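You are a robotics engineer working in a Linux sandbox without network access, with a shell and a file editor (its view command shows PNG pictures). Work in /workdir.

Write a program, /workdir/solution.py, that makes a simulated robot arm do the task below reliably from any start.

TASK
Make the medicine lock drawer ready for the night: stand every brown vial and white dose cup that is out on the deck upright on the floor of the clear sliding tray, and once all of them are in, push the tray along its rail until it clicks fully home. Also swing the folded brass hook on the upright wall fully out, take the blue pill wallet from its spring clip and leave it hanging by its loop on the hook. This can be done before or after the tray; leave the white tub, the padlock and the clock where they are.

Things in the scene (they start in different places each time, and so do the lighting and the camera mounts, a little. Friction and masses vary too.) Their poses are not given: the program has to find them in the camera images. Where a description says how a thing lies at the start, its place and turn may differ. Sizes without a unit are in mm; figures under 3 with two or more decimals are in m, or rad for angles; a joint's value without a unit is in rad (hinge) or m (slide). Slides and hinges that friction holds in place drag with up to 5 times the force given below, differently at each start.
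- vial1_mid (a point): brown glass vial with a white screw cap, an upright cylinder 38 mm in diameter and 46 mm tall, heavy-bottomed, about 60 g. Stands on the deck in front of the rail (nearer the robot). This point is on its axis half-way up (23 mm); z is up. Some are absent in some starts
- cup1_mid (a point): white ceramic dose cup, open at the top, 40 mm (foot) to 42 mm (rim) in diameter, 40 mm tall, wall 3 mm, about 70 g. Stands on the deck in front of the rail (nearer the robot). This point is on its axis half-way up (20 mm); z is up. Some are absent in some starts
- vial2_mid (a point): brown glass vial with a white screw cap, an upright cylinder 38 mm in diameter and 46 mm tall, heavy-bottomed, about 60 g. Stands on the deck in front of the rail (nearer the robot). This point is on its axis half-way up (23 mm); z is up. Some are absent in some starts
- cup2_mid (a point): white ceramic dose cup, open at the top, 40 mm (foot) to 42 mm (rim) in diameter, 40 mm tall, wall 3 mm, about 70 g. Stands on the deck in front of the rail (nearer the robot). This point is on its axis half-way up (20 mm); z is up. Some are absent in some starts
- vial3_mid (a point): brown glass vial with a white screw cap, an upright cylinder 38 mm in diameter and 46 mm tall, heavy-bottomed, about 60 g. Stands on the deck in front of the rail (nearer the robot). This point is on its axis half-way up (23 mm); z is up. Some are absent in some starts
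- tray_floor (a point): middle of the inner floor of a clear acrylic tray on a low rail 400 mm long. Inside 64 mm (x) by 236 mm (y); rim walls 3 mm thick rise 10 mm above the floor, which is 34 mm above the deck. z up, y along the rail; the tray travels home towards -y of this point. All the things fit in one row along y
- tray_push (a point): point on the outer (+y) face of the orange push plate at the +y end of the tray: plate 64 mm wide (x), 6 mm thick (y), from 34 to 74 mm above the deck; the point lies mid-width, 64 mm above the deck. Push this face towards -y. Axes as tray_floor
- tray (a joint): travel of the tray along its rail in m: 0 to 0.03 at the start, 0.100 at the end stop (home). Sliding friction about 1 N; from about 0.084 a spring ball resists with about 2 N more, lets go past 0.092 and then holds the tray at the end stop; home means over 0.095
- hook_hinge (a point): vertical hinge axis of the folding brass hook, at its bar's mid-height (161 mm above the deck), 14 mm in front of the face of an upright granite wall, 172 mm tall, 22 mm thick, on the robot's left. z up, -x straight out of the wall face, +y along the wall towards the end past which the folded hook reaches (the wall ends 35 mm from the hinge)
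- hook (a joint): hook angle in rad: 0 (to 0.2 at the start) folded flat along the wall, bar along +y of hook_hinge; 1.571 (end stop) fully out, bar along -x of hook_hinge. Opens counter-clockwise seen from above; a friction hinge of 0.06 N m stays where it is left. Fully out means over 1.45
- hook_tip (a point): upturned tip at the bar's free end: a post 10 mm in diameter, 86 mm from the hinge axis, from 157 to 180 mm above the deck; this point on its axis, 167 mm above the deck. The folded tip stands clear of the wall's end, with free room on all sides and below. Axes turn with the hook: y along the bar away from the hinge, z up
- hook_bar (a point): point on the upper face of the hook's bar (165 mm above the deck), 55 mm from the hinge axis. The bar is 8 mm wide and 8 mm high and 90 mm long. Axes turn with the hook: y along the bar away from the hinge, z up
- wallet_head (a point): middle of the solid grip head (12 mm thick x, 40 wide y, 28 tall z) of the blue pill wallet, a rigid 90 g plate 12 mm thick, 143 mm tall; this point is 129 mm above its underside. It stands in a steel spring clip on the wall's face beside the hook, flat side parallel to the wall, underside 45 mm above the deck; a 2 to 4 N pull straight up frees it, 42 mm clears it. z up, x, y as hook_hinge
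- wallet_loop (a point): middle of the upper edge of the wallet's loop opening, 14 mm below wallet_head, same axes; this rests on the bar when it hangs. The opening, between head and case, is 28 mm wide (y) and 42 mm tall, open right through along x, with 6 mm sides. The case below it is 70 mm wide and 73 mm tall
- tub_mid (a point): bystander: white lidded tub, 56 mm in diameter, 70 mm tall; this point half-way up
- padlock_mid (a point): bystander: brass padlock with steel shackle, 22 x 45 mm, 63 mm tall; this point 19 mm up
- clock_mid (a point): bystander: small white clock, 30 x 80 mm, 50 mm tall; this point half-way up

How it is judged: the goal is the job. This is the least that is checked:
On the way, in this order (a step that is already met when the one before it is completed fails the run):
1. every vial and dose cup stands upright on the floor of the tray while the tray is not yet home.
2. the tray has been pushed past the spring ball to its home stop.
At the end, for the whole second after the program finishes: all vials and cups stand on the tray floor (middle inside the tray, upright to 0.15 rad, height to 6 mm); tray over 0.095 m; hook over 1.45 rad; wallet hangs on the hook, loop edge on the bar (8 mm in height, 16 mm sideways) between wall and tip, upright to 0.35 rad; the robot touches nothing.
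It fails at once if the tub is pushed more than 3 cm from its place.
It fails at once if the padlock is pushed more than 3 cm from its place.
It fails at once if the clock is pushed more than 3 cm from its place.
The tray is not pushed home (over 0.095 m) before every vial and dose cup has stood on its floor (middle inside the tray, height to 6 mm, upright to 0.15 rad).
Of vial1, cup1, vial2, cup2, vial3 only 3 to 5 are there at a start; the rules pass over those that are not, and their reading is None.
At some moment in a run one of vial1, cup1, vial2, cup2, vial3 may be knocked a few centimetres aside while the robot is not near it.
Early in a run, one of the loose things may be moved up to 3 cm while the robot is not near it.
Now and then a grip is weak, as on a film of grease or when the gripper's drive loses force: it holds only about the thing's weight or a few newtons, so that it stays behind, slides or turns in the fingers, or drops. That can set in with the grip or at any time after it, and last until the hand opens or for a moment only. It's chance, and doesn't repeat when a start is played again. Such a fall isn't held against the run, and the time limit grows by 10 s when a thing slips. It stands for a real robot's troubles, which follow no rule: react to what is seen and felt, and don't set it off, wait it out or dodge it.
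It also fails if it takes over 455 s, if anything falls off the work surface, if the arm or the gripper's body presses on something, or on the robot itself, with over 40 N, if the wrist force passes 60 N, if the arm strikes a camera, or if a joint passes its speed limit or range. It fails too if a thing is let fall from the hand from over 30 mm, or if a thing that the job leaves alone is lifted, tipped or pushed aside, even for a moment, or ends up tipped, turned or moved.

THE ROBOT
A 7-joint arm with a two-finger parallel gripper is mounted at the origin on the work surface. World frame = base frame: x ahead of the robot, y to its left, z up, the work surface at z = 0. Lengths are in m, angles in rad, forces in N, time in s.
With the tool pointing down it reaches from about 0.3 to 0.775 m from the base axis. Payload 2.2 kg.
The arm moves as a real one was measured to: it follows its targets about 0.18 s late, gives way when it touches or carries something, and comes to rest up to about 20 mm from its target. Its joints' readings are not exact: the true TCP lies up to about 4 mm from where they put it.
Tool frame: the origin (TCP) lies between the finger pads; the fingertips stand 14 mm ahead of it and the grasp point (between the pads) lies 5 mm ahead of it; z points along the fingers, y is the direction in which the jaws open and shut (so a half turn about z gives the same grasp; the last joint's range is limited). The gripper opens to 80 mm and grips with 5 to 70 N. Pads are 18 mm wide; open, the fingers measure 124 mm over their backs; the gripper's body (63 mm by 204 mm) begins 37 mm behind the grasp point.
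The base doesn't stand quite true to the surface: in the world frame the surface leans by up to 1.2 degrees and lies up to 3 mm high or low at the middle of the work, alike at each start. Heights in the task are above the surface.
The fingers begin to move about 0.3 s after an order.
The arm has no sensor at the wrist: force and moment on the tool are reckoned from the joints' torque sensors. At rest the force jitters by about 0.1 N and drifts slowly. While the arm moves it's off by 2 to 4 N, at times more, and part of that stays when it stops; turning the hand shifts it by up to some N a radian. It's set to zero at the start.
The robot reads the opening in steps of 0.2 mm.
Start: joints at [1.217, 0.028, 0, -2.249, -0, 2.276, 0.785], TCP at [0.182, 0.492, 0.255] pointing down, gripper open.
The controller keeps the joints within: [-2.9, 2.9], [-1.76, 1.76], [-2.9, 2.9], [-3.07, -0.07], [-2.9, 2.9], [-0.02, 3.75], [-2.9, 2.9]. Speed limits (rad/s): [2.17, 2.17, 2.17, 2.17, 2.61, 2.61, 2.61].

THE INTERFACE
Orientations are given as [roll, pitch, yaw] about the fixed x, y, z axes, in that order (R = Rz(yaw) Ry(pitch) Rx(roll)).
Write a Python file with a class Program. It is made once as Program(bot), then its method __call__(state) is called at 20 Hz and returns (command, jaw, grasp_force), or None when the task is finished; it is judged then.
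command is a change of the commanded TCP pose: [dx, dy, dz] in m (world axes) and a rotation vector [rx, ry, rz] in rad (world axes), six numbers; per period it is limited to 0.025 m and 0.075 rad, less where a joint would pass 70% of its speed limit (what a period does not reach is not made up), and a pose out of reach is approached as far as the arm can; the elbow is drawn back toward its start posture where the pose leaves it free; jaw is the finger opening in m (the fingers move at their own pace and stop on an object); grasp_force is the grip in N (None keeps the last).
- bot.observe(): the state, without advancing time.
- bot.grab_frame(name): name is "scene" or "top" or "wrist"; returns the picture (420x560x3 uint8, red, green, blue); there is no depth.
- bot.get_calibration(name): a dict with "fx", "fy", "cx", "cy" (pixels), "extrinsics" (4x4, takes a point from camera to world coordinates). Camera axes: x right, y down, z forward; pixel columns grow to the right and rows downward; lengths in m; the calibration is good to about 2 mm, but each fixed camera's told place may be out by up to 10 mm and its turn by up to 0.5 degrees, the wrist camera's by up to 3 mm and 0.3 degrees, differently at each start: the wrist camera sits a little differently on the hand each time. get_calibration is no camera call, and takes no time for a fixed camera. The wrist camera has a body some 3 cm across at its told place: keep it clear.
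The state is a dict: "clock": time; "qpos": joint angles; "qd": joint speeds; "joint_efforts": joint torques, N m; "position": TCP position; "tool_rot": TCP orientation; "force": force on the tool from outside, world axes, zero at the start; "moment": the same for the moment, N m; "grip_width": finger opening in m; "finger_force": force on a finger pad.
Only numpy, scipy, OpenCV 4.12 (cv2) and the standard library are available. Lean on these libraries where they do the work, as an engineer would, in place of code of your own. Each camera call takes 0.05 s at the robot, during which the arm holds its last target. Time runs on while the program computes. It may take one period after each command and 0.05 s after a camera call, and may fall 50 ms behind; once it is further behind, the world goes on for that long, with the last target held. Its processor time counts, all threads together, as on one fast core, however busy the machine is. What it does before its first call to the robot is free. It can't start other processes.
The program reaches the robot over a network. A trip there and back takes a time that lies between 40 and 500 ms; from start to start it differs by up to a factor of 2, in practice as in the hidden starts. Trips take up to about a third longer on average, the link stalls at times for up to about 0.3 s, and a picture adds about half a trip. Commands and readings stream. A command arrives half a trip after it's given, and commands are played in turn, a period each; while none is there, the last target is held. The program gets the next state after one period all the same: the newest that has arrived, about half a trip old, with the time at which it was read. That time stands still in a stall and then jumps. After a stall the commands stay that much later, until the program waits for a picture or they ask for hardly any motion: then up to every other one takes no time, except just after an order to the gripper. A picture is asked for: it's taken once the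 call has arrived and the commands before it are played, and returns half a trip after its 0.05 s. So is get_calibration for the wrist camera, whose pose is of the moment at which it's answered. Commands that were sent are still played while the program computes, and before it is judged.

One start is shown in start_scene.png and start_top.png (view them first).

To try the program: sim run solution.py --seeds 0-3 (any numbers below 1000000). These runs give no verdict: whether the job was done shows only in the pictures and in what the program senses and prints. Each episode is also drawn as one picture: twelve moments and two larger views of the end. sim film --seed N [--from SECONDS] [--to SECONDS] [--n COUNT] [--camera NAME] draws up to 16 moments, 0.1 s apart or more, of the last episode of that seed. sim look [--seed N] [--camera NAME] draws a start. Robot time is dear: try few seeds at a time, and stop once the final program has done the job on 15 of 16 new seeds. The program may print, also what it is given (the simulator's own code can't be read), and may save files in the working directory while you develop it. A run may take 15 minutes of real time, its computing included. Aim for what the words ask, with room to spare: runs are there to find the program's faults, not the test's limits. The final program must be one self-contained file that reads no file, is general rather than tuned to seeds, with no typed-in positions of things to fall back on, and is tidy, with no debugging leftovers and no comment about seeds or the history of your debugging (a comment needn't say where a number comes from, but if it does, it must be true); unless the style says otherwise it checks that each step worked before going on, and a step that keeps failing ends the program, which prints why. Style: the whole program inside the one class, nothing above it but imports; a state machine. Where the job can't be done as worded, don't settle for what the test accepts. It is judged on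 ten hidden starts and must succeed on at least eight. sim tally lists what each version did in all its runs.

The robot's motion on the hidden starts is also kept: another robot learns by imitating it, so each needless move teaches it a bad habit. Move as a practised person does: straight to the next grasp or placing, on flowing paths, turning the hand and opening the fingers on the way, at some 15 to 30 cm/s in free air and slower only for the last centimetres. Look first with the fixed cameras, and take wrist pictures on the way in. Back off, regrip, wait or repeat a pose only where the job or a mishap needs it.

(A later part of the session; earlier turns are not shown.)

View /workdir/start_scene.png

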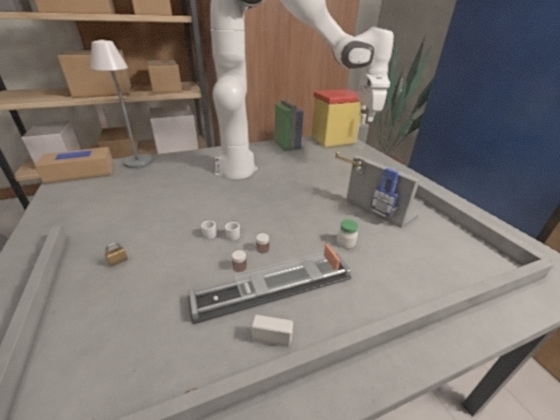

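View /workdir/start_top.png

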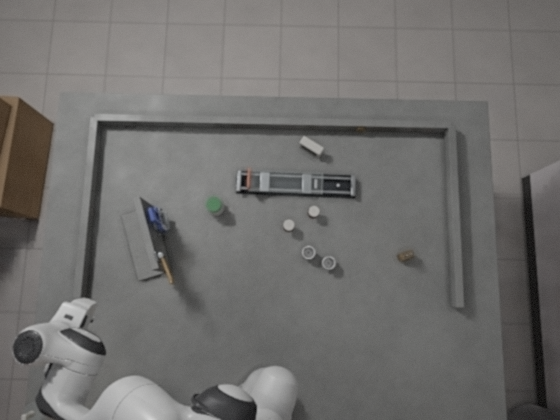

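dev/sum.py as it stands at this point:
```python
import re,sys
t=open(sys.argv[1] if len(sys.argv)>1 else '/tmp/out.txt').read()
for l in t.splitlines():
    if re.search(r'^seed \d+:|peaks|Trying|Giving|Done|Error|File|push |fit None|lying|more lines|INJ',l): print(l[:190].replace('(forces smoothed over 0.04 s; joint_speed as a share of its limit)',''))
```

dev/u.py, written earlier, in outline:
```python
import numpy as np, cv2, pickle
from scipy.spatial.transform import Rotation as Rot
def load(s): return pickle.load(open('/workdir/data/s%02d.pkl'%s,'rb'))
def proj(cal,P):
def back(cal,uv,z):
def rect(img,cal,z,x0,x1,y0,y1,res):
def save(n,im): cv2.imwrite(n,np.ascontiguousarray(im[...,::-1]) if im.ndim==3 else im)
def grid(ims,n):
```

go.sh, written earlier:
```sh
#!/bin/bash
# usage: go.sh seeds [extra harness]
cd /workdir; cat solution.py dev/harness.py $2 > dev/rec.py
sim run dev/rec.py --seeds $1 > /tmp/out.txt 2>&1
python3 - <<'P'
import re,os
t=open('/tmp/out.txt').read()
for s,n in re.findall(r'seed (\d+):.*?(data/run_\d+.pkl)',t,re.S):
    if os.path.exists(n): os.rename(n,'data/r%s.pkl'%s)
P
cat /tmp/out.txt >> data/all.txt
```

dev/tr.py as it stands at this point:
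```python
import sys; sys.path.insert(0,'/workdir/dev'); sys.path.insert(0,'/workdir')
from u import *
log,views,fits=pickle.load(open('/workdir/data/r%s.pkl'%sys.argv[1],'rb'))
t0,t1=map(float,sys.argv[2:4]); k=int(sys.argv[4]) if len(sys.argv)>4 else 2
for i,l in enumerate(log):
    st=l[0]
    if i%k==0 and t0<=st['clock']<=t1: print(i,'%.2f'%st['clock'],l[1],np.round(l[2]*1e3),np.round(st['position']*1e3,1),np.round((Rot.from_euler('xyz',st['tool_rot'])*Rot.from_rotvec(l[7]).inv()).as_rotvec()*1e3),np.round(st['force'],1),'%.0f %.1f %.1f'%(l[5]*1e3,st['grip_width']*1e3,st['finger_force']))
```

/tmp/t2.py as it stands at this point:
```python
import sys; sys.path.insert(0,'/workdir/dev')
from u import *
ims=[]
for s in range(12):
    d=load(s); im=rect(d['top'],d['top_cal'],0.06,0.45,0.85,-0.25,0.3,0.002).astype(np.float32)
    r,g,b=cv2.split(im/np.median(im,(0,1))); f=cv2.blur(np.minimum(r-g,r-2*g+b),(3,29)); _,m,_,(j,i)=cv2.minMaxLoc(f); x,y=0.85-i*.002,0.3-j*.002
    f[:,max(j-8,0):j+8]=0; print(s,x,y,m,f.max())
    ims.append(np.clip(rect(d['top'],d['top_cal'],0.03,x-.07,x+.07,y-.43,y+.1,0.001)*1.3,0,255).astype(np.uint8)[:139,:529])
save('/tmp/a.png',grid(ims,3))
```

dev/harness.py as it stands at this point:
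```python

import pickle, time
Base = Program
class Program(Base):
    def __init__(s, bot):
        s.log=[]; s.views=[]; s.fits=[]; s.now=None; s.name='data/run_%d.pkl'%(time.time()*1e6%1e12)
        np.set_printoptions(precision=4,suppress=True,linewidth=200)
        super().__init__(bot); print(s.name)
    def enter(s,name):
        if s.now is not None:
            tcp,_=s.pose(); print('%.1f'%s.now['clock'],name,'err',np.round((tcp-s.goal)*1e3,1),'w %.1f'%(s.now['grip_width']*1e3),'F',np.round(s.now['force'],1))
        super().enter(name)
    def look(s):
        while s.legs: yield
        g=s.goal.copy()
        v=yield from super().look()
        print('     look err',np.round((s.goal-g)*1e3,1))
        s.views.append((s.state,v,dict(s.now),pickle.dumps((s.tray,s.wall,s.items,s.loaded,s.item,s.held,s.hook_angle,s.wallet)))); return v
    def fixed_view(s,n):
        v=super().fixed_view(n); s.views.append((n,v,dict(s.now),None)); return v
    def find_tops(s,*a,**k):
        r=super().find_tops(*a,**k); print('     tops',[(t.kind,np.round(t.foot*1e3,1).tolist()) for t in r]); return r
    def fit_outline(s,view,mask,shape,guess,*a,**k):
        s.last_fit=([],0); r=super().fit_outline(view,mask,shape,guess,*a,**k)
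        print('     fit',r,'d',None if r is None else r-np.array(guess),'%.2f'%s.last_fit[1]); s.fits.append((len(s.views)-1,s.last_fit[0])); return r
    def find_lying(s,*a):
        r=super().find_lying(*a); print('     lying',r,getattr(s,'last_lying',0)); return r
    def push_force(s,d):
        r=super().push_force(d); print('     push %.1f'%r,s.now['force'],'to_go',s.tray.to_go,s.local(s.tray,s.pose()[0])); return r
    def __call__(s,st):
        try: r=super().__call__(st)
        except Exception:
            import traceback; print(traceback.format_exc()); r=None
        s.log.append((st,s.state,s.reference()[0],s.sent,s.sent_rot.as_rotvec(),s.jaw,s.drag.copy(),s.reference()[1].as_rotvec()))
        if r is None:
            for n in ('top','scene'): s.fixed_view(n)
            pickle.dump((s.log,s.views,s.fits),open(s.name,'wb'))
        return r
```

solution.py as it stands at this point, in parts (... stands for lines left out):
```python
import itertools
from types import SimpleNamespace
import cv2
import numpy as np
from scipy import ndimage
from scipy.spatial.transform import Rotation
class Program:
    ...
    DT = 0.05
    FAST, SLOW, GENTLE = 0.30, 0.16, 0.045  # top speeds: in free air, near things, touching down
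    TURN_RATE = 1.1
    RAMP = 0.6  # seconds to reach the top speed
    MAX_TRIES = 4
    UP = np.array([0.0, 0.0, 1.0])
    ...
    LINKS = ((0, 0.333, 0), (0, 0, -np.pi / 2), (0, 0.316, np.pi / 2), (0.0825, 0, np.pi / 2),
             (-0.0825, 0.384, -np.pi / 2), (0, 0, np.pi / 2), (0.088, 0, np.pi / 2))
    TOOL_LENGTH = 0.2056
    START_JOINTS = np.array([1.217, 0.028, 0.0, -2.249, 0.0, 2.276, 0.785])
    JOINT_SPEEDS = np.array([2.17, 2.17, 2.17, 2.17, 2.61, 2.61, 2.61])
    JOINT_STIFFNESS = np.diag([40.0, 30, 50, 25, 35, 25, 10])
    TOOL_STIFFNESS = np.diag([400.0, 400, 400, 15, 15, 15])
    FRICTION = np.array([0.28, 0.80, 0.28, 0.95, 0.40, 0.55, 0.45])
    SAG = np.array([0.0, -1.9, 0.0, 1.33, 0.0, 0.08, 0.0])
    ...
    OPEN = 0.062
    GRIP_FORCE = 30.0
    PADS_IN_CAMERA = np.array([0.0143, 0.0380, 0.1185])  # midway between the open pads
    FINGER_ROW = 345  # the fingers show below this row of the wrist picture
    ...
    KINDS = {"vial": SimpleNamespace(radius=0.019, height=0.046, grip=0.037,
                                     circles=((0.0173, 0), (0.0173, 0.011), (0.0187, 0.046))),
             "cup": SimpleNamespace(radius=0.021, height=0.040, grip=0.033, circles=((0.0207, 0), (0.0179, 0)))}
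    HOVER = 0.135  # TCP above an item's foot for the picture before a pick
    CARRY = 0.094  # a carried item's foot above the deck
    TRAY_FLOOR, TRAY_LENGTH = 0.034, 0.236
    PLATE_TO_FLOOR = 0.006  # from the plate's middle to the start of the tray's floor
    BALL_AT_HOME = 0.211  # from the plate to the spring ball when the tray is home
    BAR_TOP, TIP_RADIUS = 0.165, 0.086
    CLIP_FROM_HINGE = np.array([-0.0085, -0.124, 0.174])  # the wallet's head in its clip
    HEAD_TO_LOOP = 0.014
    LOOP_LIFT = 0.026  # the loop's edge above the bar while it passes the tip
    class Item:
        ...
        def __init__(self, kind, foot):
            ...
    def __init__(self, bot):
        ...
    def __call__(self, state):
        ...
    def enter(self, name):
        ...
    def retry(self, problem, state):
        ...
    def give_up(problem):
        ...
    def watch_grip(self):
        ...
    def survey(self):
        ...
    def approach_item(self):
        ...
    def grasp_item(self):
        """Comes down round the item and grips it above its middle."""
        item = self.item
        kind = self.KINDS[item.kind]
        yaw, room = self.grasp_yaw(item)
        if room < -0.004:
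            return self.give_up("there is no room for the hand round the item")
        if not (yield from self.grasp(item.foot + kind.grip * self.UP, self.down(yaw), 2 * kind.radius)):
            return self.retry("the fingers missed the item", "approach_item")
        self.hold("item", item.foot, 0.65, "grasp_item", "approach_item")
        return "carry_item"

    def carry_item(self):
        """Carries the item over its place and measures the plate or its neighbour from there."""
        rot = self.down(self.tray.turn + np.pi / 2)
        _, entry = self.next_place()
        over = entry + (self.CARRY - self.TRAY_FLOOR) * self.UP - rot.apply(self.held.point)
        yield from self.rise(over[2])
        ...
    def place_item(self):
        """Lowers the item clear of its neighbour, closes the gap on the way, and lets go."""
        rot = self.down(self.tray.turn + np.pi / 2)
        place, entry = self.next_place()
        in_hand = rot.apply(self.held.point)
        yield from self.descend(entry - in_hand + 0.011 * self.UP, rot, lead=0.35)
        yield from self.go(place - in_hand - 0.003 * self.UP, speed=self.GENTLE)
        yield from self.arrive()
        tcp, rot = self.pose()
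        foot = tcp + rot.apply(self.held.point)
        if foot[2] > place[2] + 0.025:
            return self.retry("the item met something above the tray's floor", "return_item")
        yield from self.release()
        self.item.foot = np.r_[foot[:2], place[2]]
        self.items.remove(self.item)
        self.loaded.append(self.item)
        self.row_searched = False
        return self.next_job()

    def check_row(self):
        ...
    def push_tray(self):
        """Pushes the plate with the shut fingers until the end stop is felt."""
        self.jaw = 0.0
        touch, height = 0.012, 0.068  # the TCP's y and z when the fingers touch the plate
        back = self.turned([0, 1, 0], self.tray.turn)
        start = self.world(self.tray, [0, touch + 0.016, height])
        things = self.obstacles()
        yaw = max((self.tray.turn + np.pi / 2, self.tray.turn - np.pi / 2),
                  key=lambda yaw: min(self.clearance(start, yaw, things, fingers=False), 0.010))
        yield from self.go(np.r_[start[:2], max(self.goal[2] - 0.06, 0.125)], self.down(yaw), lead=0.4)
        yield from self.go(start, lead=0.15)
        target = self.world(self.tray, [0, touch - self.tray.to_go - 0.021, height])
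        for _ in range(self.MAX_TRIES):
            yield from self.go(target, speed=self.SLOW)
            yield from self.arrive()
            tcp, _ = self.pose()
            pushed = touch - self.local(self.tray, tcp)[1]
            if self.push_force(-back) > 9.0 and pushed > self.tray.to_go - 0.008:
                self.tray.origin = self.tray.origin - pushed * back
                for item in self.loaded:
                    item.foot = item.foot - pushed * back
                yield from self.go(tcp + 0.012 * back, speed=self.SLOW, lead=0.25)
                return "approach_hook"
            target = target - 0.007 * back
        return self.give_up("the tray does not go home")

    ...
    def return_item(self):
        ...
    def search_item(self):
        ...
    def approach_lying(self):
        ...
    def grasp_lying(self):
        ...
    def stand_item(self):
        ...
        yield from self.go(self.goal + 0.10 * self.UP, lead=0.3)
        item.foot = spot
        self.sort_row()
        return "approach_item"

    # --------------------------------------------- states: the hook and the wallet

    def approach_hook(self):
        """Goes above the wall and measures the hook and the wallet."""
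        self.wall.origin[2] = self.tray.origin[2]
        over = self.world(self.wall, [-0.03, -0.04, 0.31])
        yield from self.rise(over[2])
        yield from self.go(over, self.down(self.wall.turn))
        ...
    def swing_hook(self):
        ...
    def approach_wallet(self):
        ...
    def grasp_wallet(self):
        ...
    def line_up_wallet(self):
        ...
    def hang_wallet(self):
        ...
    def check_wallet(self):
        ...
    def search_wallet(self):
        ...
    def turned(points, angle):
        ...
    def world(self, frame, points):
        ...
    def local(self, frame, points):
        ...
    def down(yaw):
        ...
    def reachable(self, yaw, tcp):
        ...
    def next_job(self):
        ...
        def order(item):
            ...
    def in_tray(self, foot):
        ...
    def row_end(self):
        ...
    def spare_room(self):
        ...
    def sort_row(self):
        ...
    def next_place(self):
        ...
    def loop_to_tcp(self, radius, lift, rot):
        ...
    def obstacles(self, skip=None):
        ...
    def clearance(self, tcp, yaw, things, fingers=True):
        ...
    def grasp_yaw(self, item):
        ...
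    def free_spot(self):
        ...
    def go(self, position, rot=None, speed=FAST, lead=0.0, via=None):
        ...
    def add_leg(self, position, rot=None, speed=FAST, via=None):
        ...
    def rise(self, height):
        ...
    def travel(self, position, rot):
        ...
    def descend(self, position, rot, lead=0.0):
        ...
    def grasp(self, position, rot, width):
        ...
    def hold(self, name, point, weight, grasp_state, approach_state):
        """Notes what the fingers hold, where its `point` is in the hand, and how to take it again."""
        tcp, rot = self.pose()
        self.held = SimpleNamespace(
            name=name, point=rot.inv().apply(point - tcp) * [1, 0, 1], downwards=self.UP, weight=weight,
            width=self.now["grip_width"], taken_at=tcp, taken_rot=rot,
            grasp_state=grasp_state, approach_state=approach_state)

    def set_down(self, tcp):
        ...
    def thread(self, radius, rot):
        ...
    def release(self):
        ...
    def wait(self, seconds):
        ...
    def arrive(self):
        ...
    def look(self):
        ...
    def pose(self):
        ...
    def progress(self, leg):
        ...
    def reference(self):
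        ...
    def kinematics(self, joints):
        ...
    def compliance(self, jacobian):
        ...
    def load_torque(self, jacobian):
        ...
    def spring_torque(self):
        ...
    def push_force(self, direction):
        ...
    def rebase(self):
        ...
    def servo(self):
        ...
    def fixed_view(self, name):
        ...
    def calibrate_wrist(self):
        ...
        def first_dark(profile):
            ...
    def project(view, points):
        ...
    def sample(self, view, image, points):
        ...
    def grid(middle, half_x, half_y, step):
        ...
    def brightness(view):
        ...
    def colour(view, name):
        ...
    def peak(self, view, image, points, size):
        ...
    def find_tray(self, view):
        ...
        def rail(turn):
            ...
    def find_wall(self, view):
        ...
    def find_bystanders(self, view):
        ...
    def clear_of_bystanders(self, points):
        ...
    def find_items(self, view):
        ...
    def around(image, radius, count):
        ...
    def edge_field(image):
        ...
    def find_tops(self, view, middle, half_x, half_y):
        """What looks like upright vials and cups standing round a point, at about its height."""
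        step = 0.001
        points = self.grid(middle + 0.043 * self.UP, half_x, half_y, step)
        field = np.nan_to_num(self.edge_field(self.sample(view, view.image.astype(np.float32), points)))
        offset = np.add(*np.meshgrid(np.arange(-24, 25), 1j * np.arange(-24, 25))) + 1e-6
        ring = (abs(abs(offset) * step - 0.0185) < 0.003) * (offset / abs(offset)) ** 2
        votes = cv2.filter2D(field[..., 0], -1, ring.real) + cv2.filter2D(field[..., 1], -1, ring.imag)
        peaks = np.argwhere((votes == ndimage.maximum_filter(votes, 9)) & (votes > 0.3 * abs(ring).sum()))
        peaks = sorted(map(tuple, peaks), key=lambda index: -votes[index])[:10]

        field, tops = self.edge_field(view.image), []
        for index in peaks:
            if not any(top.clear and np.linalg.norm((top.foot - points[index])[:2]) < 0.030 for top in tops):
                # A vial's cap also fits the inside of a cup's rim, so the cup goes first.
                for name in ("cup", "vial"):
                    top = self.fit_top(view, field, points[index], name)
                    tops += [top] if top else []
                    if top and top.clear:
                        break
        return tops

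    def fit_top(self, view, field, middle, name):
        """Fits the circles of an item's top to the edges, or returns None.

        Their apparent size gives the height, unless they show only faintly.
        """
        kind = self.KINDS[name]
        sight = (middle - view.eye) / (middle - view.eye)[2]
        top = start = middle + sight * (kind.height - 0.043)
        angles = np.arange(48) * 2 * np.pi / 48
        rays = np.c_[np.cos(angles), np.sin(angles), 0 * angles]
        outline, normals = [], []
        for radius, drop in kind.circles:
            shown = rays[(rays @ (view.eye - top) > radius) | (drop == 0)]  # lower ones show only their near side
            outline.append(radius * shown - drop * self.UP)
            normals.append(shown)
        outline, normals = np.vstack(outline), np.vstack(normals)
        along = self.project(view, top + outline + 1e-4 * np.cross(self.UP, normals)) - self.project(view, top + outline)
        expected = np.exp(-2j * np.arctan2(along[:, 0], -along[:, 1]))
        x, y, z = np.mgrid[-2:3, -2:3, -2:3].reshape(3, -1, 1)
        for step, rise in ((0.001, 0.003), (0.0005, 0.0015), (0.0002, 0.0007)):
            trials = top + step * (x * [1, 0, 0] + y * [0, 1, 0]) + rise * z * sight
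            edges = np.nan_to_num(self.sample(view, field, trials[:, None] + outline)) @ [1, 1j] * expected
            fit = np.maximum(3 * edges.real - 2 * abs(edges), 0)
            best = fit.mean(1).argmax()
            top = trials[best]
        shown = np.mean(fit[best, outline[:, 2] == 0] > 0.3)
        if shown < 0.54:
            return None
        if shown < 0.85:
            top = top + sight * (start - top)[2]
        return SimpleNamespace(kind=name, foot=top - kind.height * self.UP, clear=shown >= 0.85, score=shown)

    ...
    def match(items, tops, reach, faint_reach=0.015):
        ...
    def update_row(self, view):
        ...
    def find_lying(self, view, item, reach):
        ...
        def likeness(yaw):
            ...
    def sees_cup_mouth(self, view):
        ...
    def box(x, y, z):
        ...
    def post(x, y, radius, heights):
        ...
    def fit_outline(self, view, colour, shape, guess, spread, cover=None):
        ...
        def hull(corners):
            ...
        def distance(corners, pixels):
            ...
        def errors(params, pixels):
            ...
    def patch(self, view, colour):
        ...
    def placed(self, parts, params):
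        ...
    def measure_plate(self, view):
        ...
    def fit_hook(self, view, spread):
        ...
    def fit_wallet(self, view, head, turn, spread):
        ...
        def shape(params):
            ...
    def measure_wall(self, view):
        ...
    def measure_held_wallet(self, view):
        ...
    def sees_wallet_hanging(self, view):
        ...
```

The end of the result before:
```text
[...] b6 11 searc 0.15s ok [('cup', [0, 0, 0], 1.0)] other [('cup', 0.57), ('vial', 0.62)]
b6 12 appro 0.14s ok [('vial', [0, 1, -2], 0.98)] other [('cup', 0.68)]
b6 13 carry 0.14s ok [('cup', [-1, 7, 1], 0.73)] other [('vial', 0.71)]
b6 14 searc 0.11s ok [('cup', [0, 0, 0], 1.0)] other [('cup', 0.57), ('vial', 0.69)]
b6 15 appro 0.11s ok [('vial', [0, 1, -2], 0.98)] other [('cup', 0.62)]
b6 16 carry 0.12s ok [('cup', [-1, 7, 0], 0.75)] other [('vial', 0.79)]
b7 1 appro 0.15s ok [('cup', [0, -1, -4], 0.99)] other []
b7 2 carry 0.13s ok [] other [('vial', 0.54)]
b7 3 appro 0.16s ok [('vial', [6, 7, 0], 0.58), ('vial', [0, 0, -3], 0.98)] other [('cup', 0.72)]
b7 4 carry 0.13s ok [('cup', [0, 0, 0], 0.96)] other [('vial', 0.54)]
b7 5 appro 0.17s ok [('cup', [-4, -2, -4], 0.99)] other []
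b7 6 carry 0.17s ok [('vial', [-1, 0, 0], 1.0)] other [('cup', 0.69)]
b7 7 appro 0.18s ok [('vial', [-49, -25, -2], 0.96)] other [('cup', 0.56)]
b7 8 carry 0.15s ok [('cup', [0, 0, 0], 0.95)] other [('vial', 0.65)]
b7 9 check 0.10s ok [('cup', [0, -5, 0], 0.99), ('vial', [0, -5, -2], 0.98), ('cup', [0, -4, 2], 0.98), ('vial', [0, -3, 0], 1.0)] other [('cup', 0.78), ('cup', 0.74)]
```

```bash
cd /workdir; python3 - <<'E'
s=open('solution.py').read()
a=s.index("                # A vial's cap also fits"); b=s.index("    def fit_top(")
s=s[:a]+'''                cup, vial = (self.fit_top(view, field, points[index], name) for name in ("cup", "vial"))
                # A vial's cap also fits the inside of a cup's rim, but a whole rim fits only a cup.
                if cup.clear and vial.clear:
                    (vial if cup.score > 0.92 else cup).clear = False
                tops += [top for top in (cup, vial) if top.score > 0.54]
        return tops

'''+s[b:]
s=s.replace("to the edges, or returns None.","to the edges; scores the share of them that shows.").replace('''        if shown < 0.54:
            return None
''','')
open('solution.py','w').write(s)
E
cat > dev/wdrop.py <<'E'

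Rec=Program
class Program(Rec):
    opening=0; dropped=False
    def next_job(s):
        s.mode=int(abs(s.wall.origin[0])*1e4)%4; s.mode={43:0,48:1,49:2}.get(int(s.wall.origin[0]*100),s.mode); print('INJ mode',s.mode)
        s.bystanders=s.bystanders; s.items=[]; s.tray.origin[2]=-.002
        return 'approach_hook'
    def __call__(s,st):
        r=super().__call__(st)
        if r is None: return r
        if s.held and not s.dropped:
            x,y,z=s.local(s.wall,s.reference()[0])
            if [x<-.015, x<-.07, y>-.05, y>-.002][s.mode]: s.dropped=True; s.opening=3
        if s.opening: s.opening-=1; return r[0],0.052,r[2]
        return r
E
dev/go.sh 8-11 dev/wdrop.py; python3 dev/sum.py; python3 - <<'E'
import sys; sys.path.insert(0,'/workdir/dev')
from u import *
ims=[]
for k in (-3,-1):
  for f in (8,9,10,11):
    log,views,fits=pickle.load(open('/workdir/data/r%d.pkl'%f,'rb')); ims.append(views[k][1].image)
save('/tmp/a.png',grid(ims,4))
E
for s in 8 9 10 11; do cp data/r$s.pkl data/w$s.pkl; done
```

View /tmp/a.png

```text
seed 8: ran (23.07 s, 0.57 s of it while the program computed)
  peaks : {'wrist_N': 14.37, 'joint_speed': 0.5}
    INJ mode 2
    Trying again: the grip on the wallet is weak
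         fit None d None 0.00
    Trying again: the tip or the held wallet is not in the wrist picture
    Trying again: the wallet fell
    Giving up: the wallet is lost
seed 9: ran (19.77 s, 0.46 s of it while the program computed)
  peaks : {'wrist_N': 12.24, 'joint_speed': 0.54}
    INJ mode 3
         fit None d None 44.20
    Trying again: the tip or the held wallet is not in the wrist picture
    Trying again: the wallet fell
    Giving up: the wallet is lost
seed 10: ran (25.33 s, 0.64 s of it while the program computed)
  peaks : {'wrist_N': 12.57, 'joint_speed': 0.47}
    INJ mode 1
    Trying again: the grip on the wallet is weak
    Trying again: the wallet fell
    Giving up: the wallet is lost
seed 11: ran (19.5 s, 0.53 s of it while the program computed)
  peaks : {'wrist_N': 10.11, 'joint_speed': 0.39}
    INJ mode 1
         fit None d None 0.00
    Trying again: the tip or the held wallet is not in the wrist picture
    Trying again: the wallet fell
    Giving up: the wallet is lost
```

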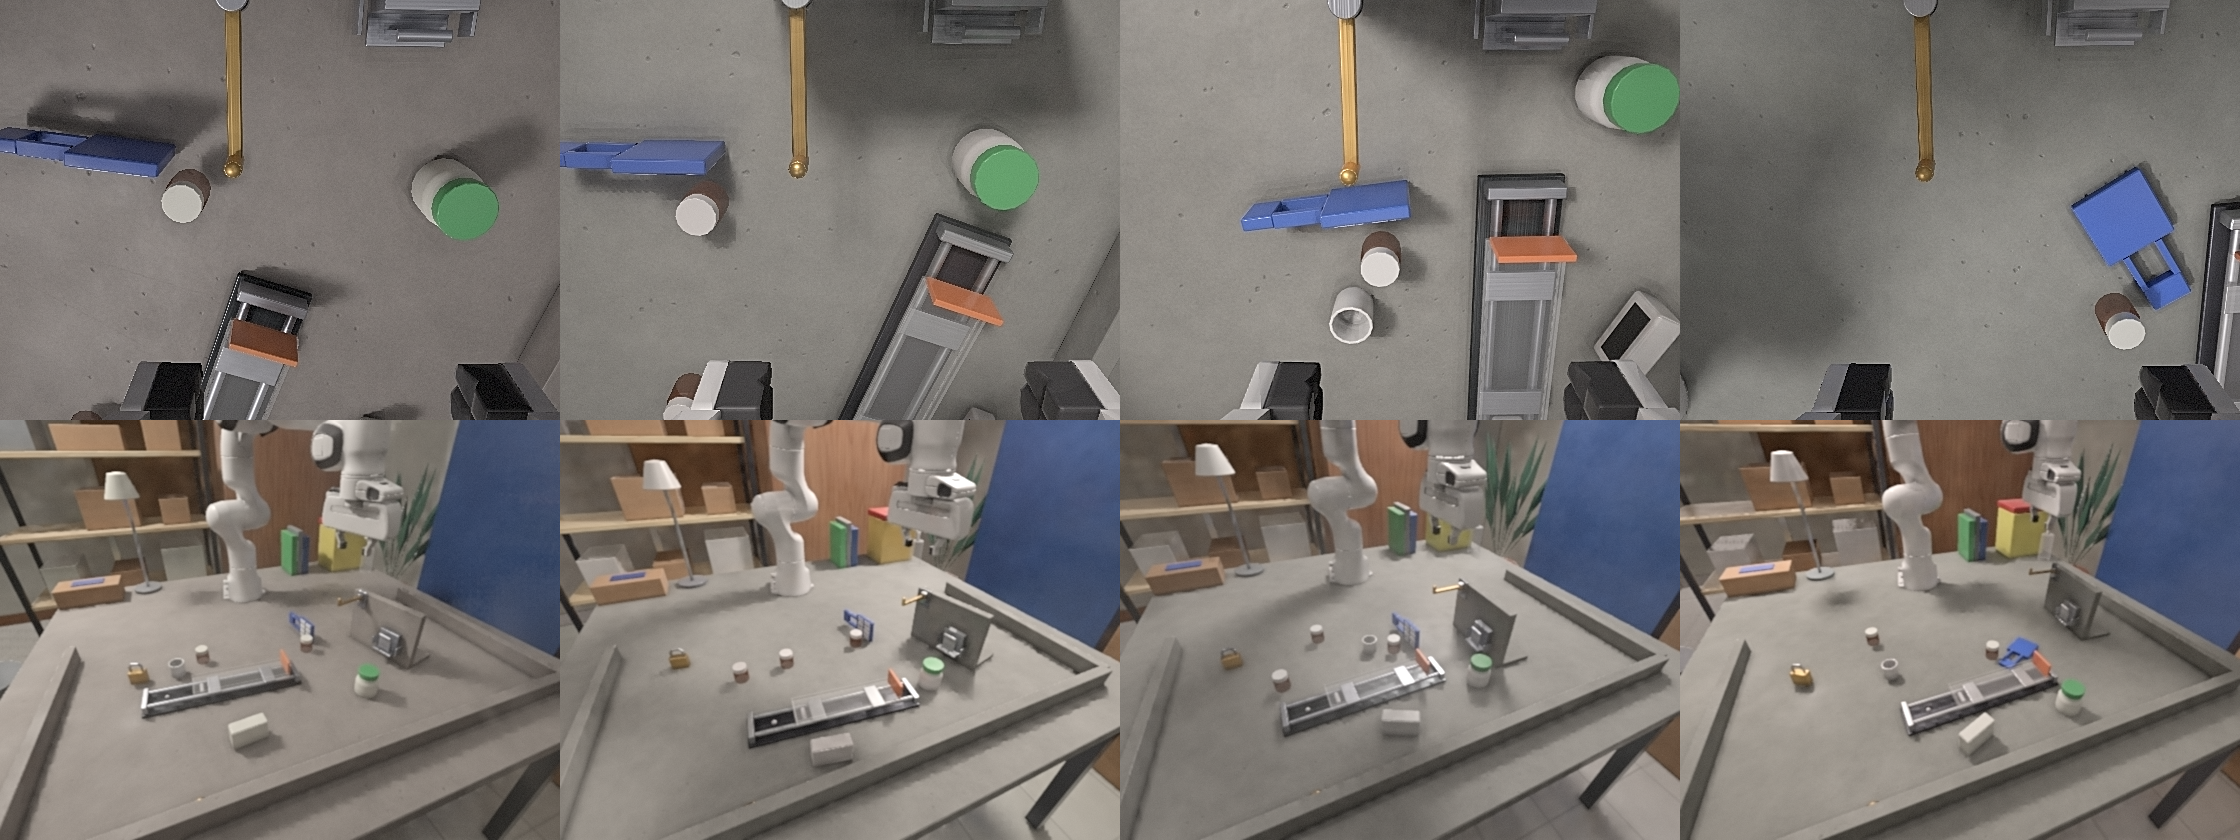

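```bash
cd /workdir; python3 - <<'E'
s=open('solution.py').read()
s=s.replace('''        tcp, rot = self.pose()
        return SimpleNamespace(image=image, lens=self.lens, rot=rot.as_matrix() @ self.mount[:3, :3],
                               eye=tcp + rot.apply(self.mount[:3, 3]))
''','''        tcp, rot = self.pose()
        if self.held:
            yield  # the grip is checked before the picture is used
        return SimpleNamespace(image=image, lens=self.lens, rot=rot.as_matrix() @ self.mount[:3, :3],
                               eye=tcp + rot.apply(self.mount[:3, 3]))
''')
open('solution.py','w').write(s)
s=open('dev/harness.py').read()
s=s.replace("        try: r=super()","""        if s.held:
            if s.held is not getattr(s,'hh',None): s.hh=s.held; s.t0=st['clock']; s.dip=False
            if st['finger_force']<20 and not s.dip: s.dip=True; print('     DIP',s.held.name,s.state,'%.1fs after grip'%(st['clock']-s.t0),'f %.1f w %.1f'%(st['finger_force'],st['grip_width']*1e3))
        try: r=super()""")
s=s.replace("np.round(t.foot*1e3,1).tolist()) for t in r]","np.round(t.foot*1e3,1).tolist()) for t in r if t.clear]")
open('dev/harness.py','w').write(s)
E
sed -i 's/|INJ/|INJ|DIP/' dev/sum.py; cat > dev/idrop.py <<'E'

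Rec=Program
class Program(Rec):
    opening=0; done=(); where=[0.075,0.055,0.065,0.09,0.2]
    def push_tray(s):
        print('INJ all loaded'); yield
    def __call__(s,st):
        r=super().__call__(st)
        if r is None: return r
        if s.held and s.state=='carry_item' and s.item not in s.done:
            p=s.reference()[0]
            if abs(s.local(s.tray,p)[0])<s.where[len(s.done)] and p[2]>.11: s.done+=(s.item,); s.opening=3; print('INJ drop',s.item.kind)
        if s.opening: s.opening-=1; return r[0],0.05,r[2]
        return r
E
dev/go.sh 2-5 dev/idrop.py; python3 dev/sum.py
```

```text
seed 2: ran (138.57 s, 2.84 s of it while the program computed)
  peaks : {'wrist_N': 32.65, 'joint_speed': 0.45}
         DIP item carry_item 0.2s after grip f 7.1 w 37.7
    Trying again: the grip on the item is weak
    INJ drop vial
         DIP item carry_item 1.4s after grip f 0.0 w 39.0
    Trying again: the item fell
    INJ drop vial
         DIP item carry_item 1.8s after grip f 0.0 w 39.0
    Trying again: the item fell
    Trying again: the item met something above the tray's floor
    Trying again: the item met something above the tray's floor
    Trying again: the item met something above the tray's floor
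    INJ drop cup
         DIP item carry_item 1.7s after grip f 0.1 w 41.8
    Trying again: the item met something above the tray's floor
    Trying again: the item met something above the tray's floor
    Trying again: the item met something above the tray's floor
    Trying again: the item met something above the tray's floor
    Trying again: the item met something above the tray's floor
    Giving up: the item met something above the tray's floor
seed 3: ran (20.41 s, 0.54 s of it while the program computed)
  peaks : {'wrist_N': 2.15, 'joint_speed': 0.46}
    INJ drop vial
         DIP item carry_item 1.8s after grip f 16.0 w 37.7
    Trying again: the item fell
         lying namespace(middle=array([0.6006, 0.1152, 0.02  ]), yaw=np.float64(1.7644412974503378)) 0.34816137
    15.0 approach_lying err [0. 0. 0.] w 62.0 F [-1.7 -1.  -2.4]
         lying namespace(middle=array([0.6017, 0.1121, 0.02  ]), yaw=np.float64(1.7572267959502081)) 0.31710804
    17.3 grasp_lying err [0. 0. 0.] w 62.0 F [-2.9 -0.8 -1.8]
    Giving up: there is no room for the hand round the lying item
seed 4: ran (75.64 s, 1.44 s of it while the program computed)
  peaks : {'wrist_N': 7.89, 'joint_speed': 0.53}
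    INJ drop cup
         DIP item carry_item 1.9s after grip f 0.0 w 43.1
    Trying again: the item fell
    INJ drop vial
         DIP item carry_item 2.7s after grip f 0.0 w 0.5
    Trying again: the item fell
    INJ drop cup
         DIP item carry_item 3.0s after grip f 0.0 w 0.5
    Trying again: the item fell
         DIP item carry_item 0.1s after grip f 16.8 w 37.7
    Trying again: the grip on the item is weak
    INJ drop vial
         DIP item carry_item 2.4s after grip f 0.0 w 39.7
    Trying again: the item fell
         lying namespace(middle=array([ 0.5577, -0.1068,  0.02  ]), yaw=np.float64(2.4331516941362104)) 0.34624085
    47.7 approach_lying err [0. 0. 0.] w 62.0 F [ 2.  -1.7  1. ]
         lying namespace(middle=array([ 0.5659, -0.1076,  0.02  ]), yaw=np.float64(2.422951491671153)) 0.30533406
    50.6 grasp_lying err [0. 0. 0.] w 62.0 F [ 6.3 -1.3  0.7]
    Giving up: there is no room for the hand round the item
seed 5: ran (68.72 s, 1.58 s of it while the program computed)
  peaks : {'wrist_N': 22.28, 'joint_speed': 0.5}
    INJ drop cup
         DIP item carry_item 1.8s after grip f 0.0 w 43.4
    Trying again: the item fell
    INJ drop cup
         DIP item carry_item 1.9s after grip f 0.1 w 42.0
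    Trying again: the item fell
         lying namespace(middle=array([ 0.7   , -0.1214,  0.054 ]), yaw=np.float64(0.06981370598077774)) 0.3946796
    22.1 approach_lying err [0. 0. 0.] w 62.0 F [ 1.7 -1.7  0.7]
         lying namespace(middle=array([ 0.696 , -0.1154,  0.054 ]), yaw=np.float64(-0.04338475689291954)) 0.34626043
    25.3 grasp_lying err [0. 0. 0.] w 62.0 F [ 3.9 -2.7 -1. ]
    Trying again: the cup is held the wrong way round
    31.5 approach_lying err [ 3.8 -1.1 22.9] w 40.9 F [ 3.2 -1.8 12.5]
         lying namespace(middle=array([ 0.6861, -0.1168,  0.054 ]), yaw=np.float64(5.081236797567231)) 0.16849767
    36.4 grasp_lying err [0. 0. 0.] w 62.0 F [ 0.6 -3.6  1.2]
    Trying again: the cup is held the wrong way round
    43.7 approach_lying err [-1.2  1.2  2.2] w 44.3 F [-2.  -2.4  0.2]
         lying None 0.16849767
    Trying again: the lying item is not where it was
    INJ drop vial
         DIP item carry_item 1.9s after grip f 0.0 w 39.0
    Trying again: the item fell
         lying None 0.16849767
         lying None 0.16849767
    Giving up: an item is nowhere to be seen
```

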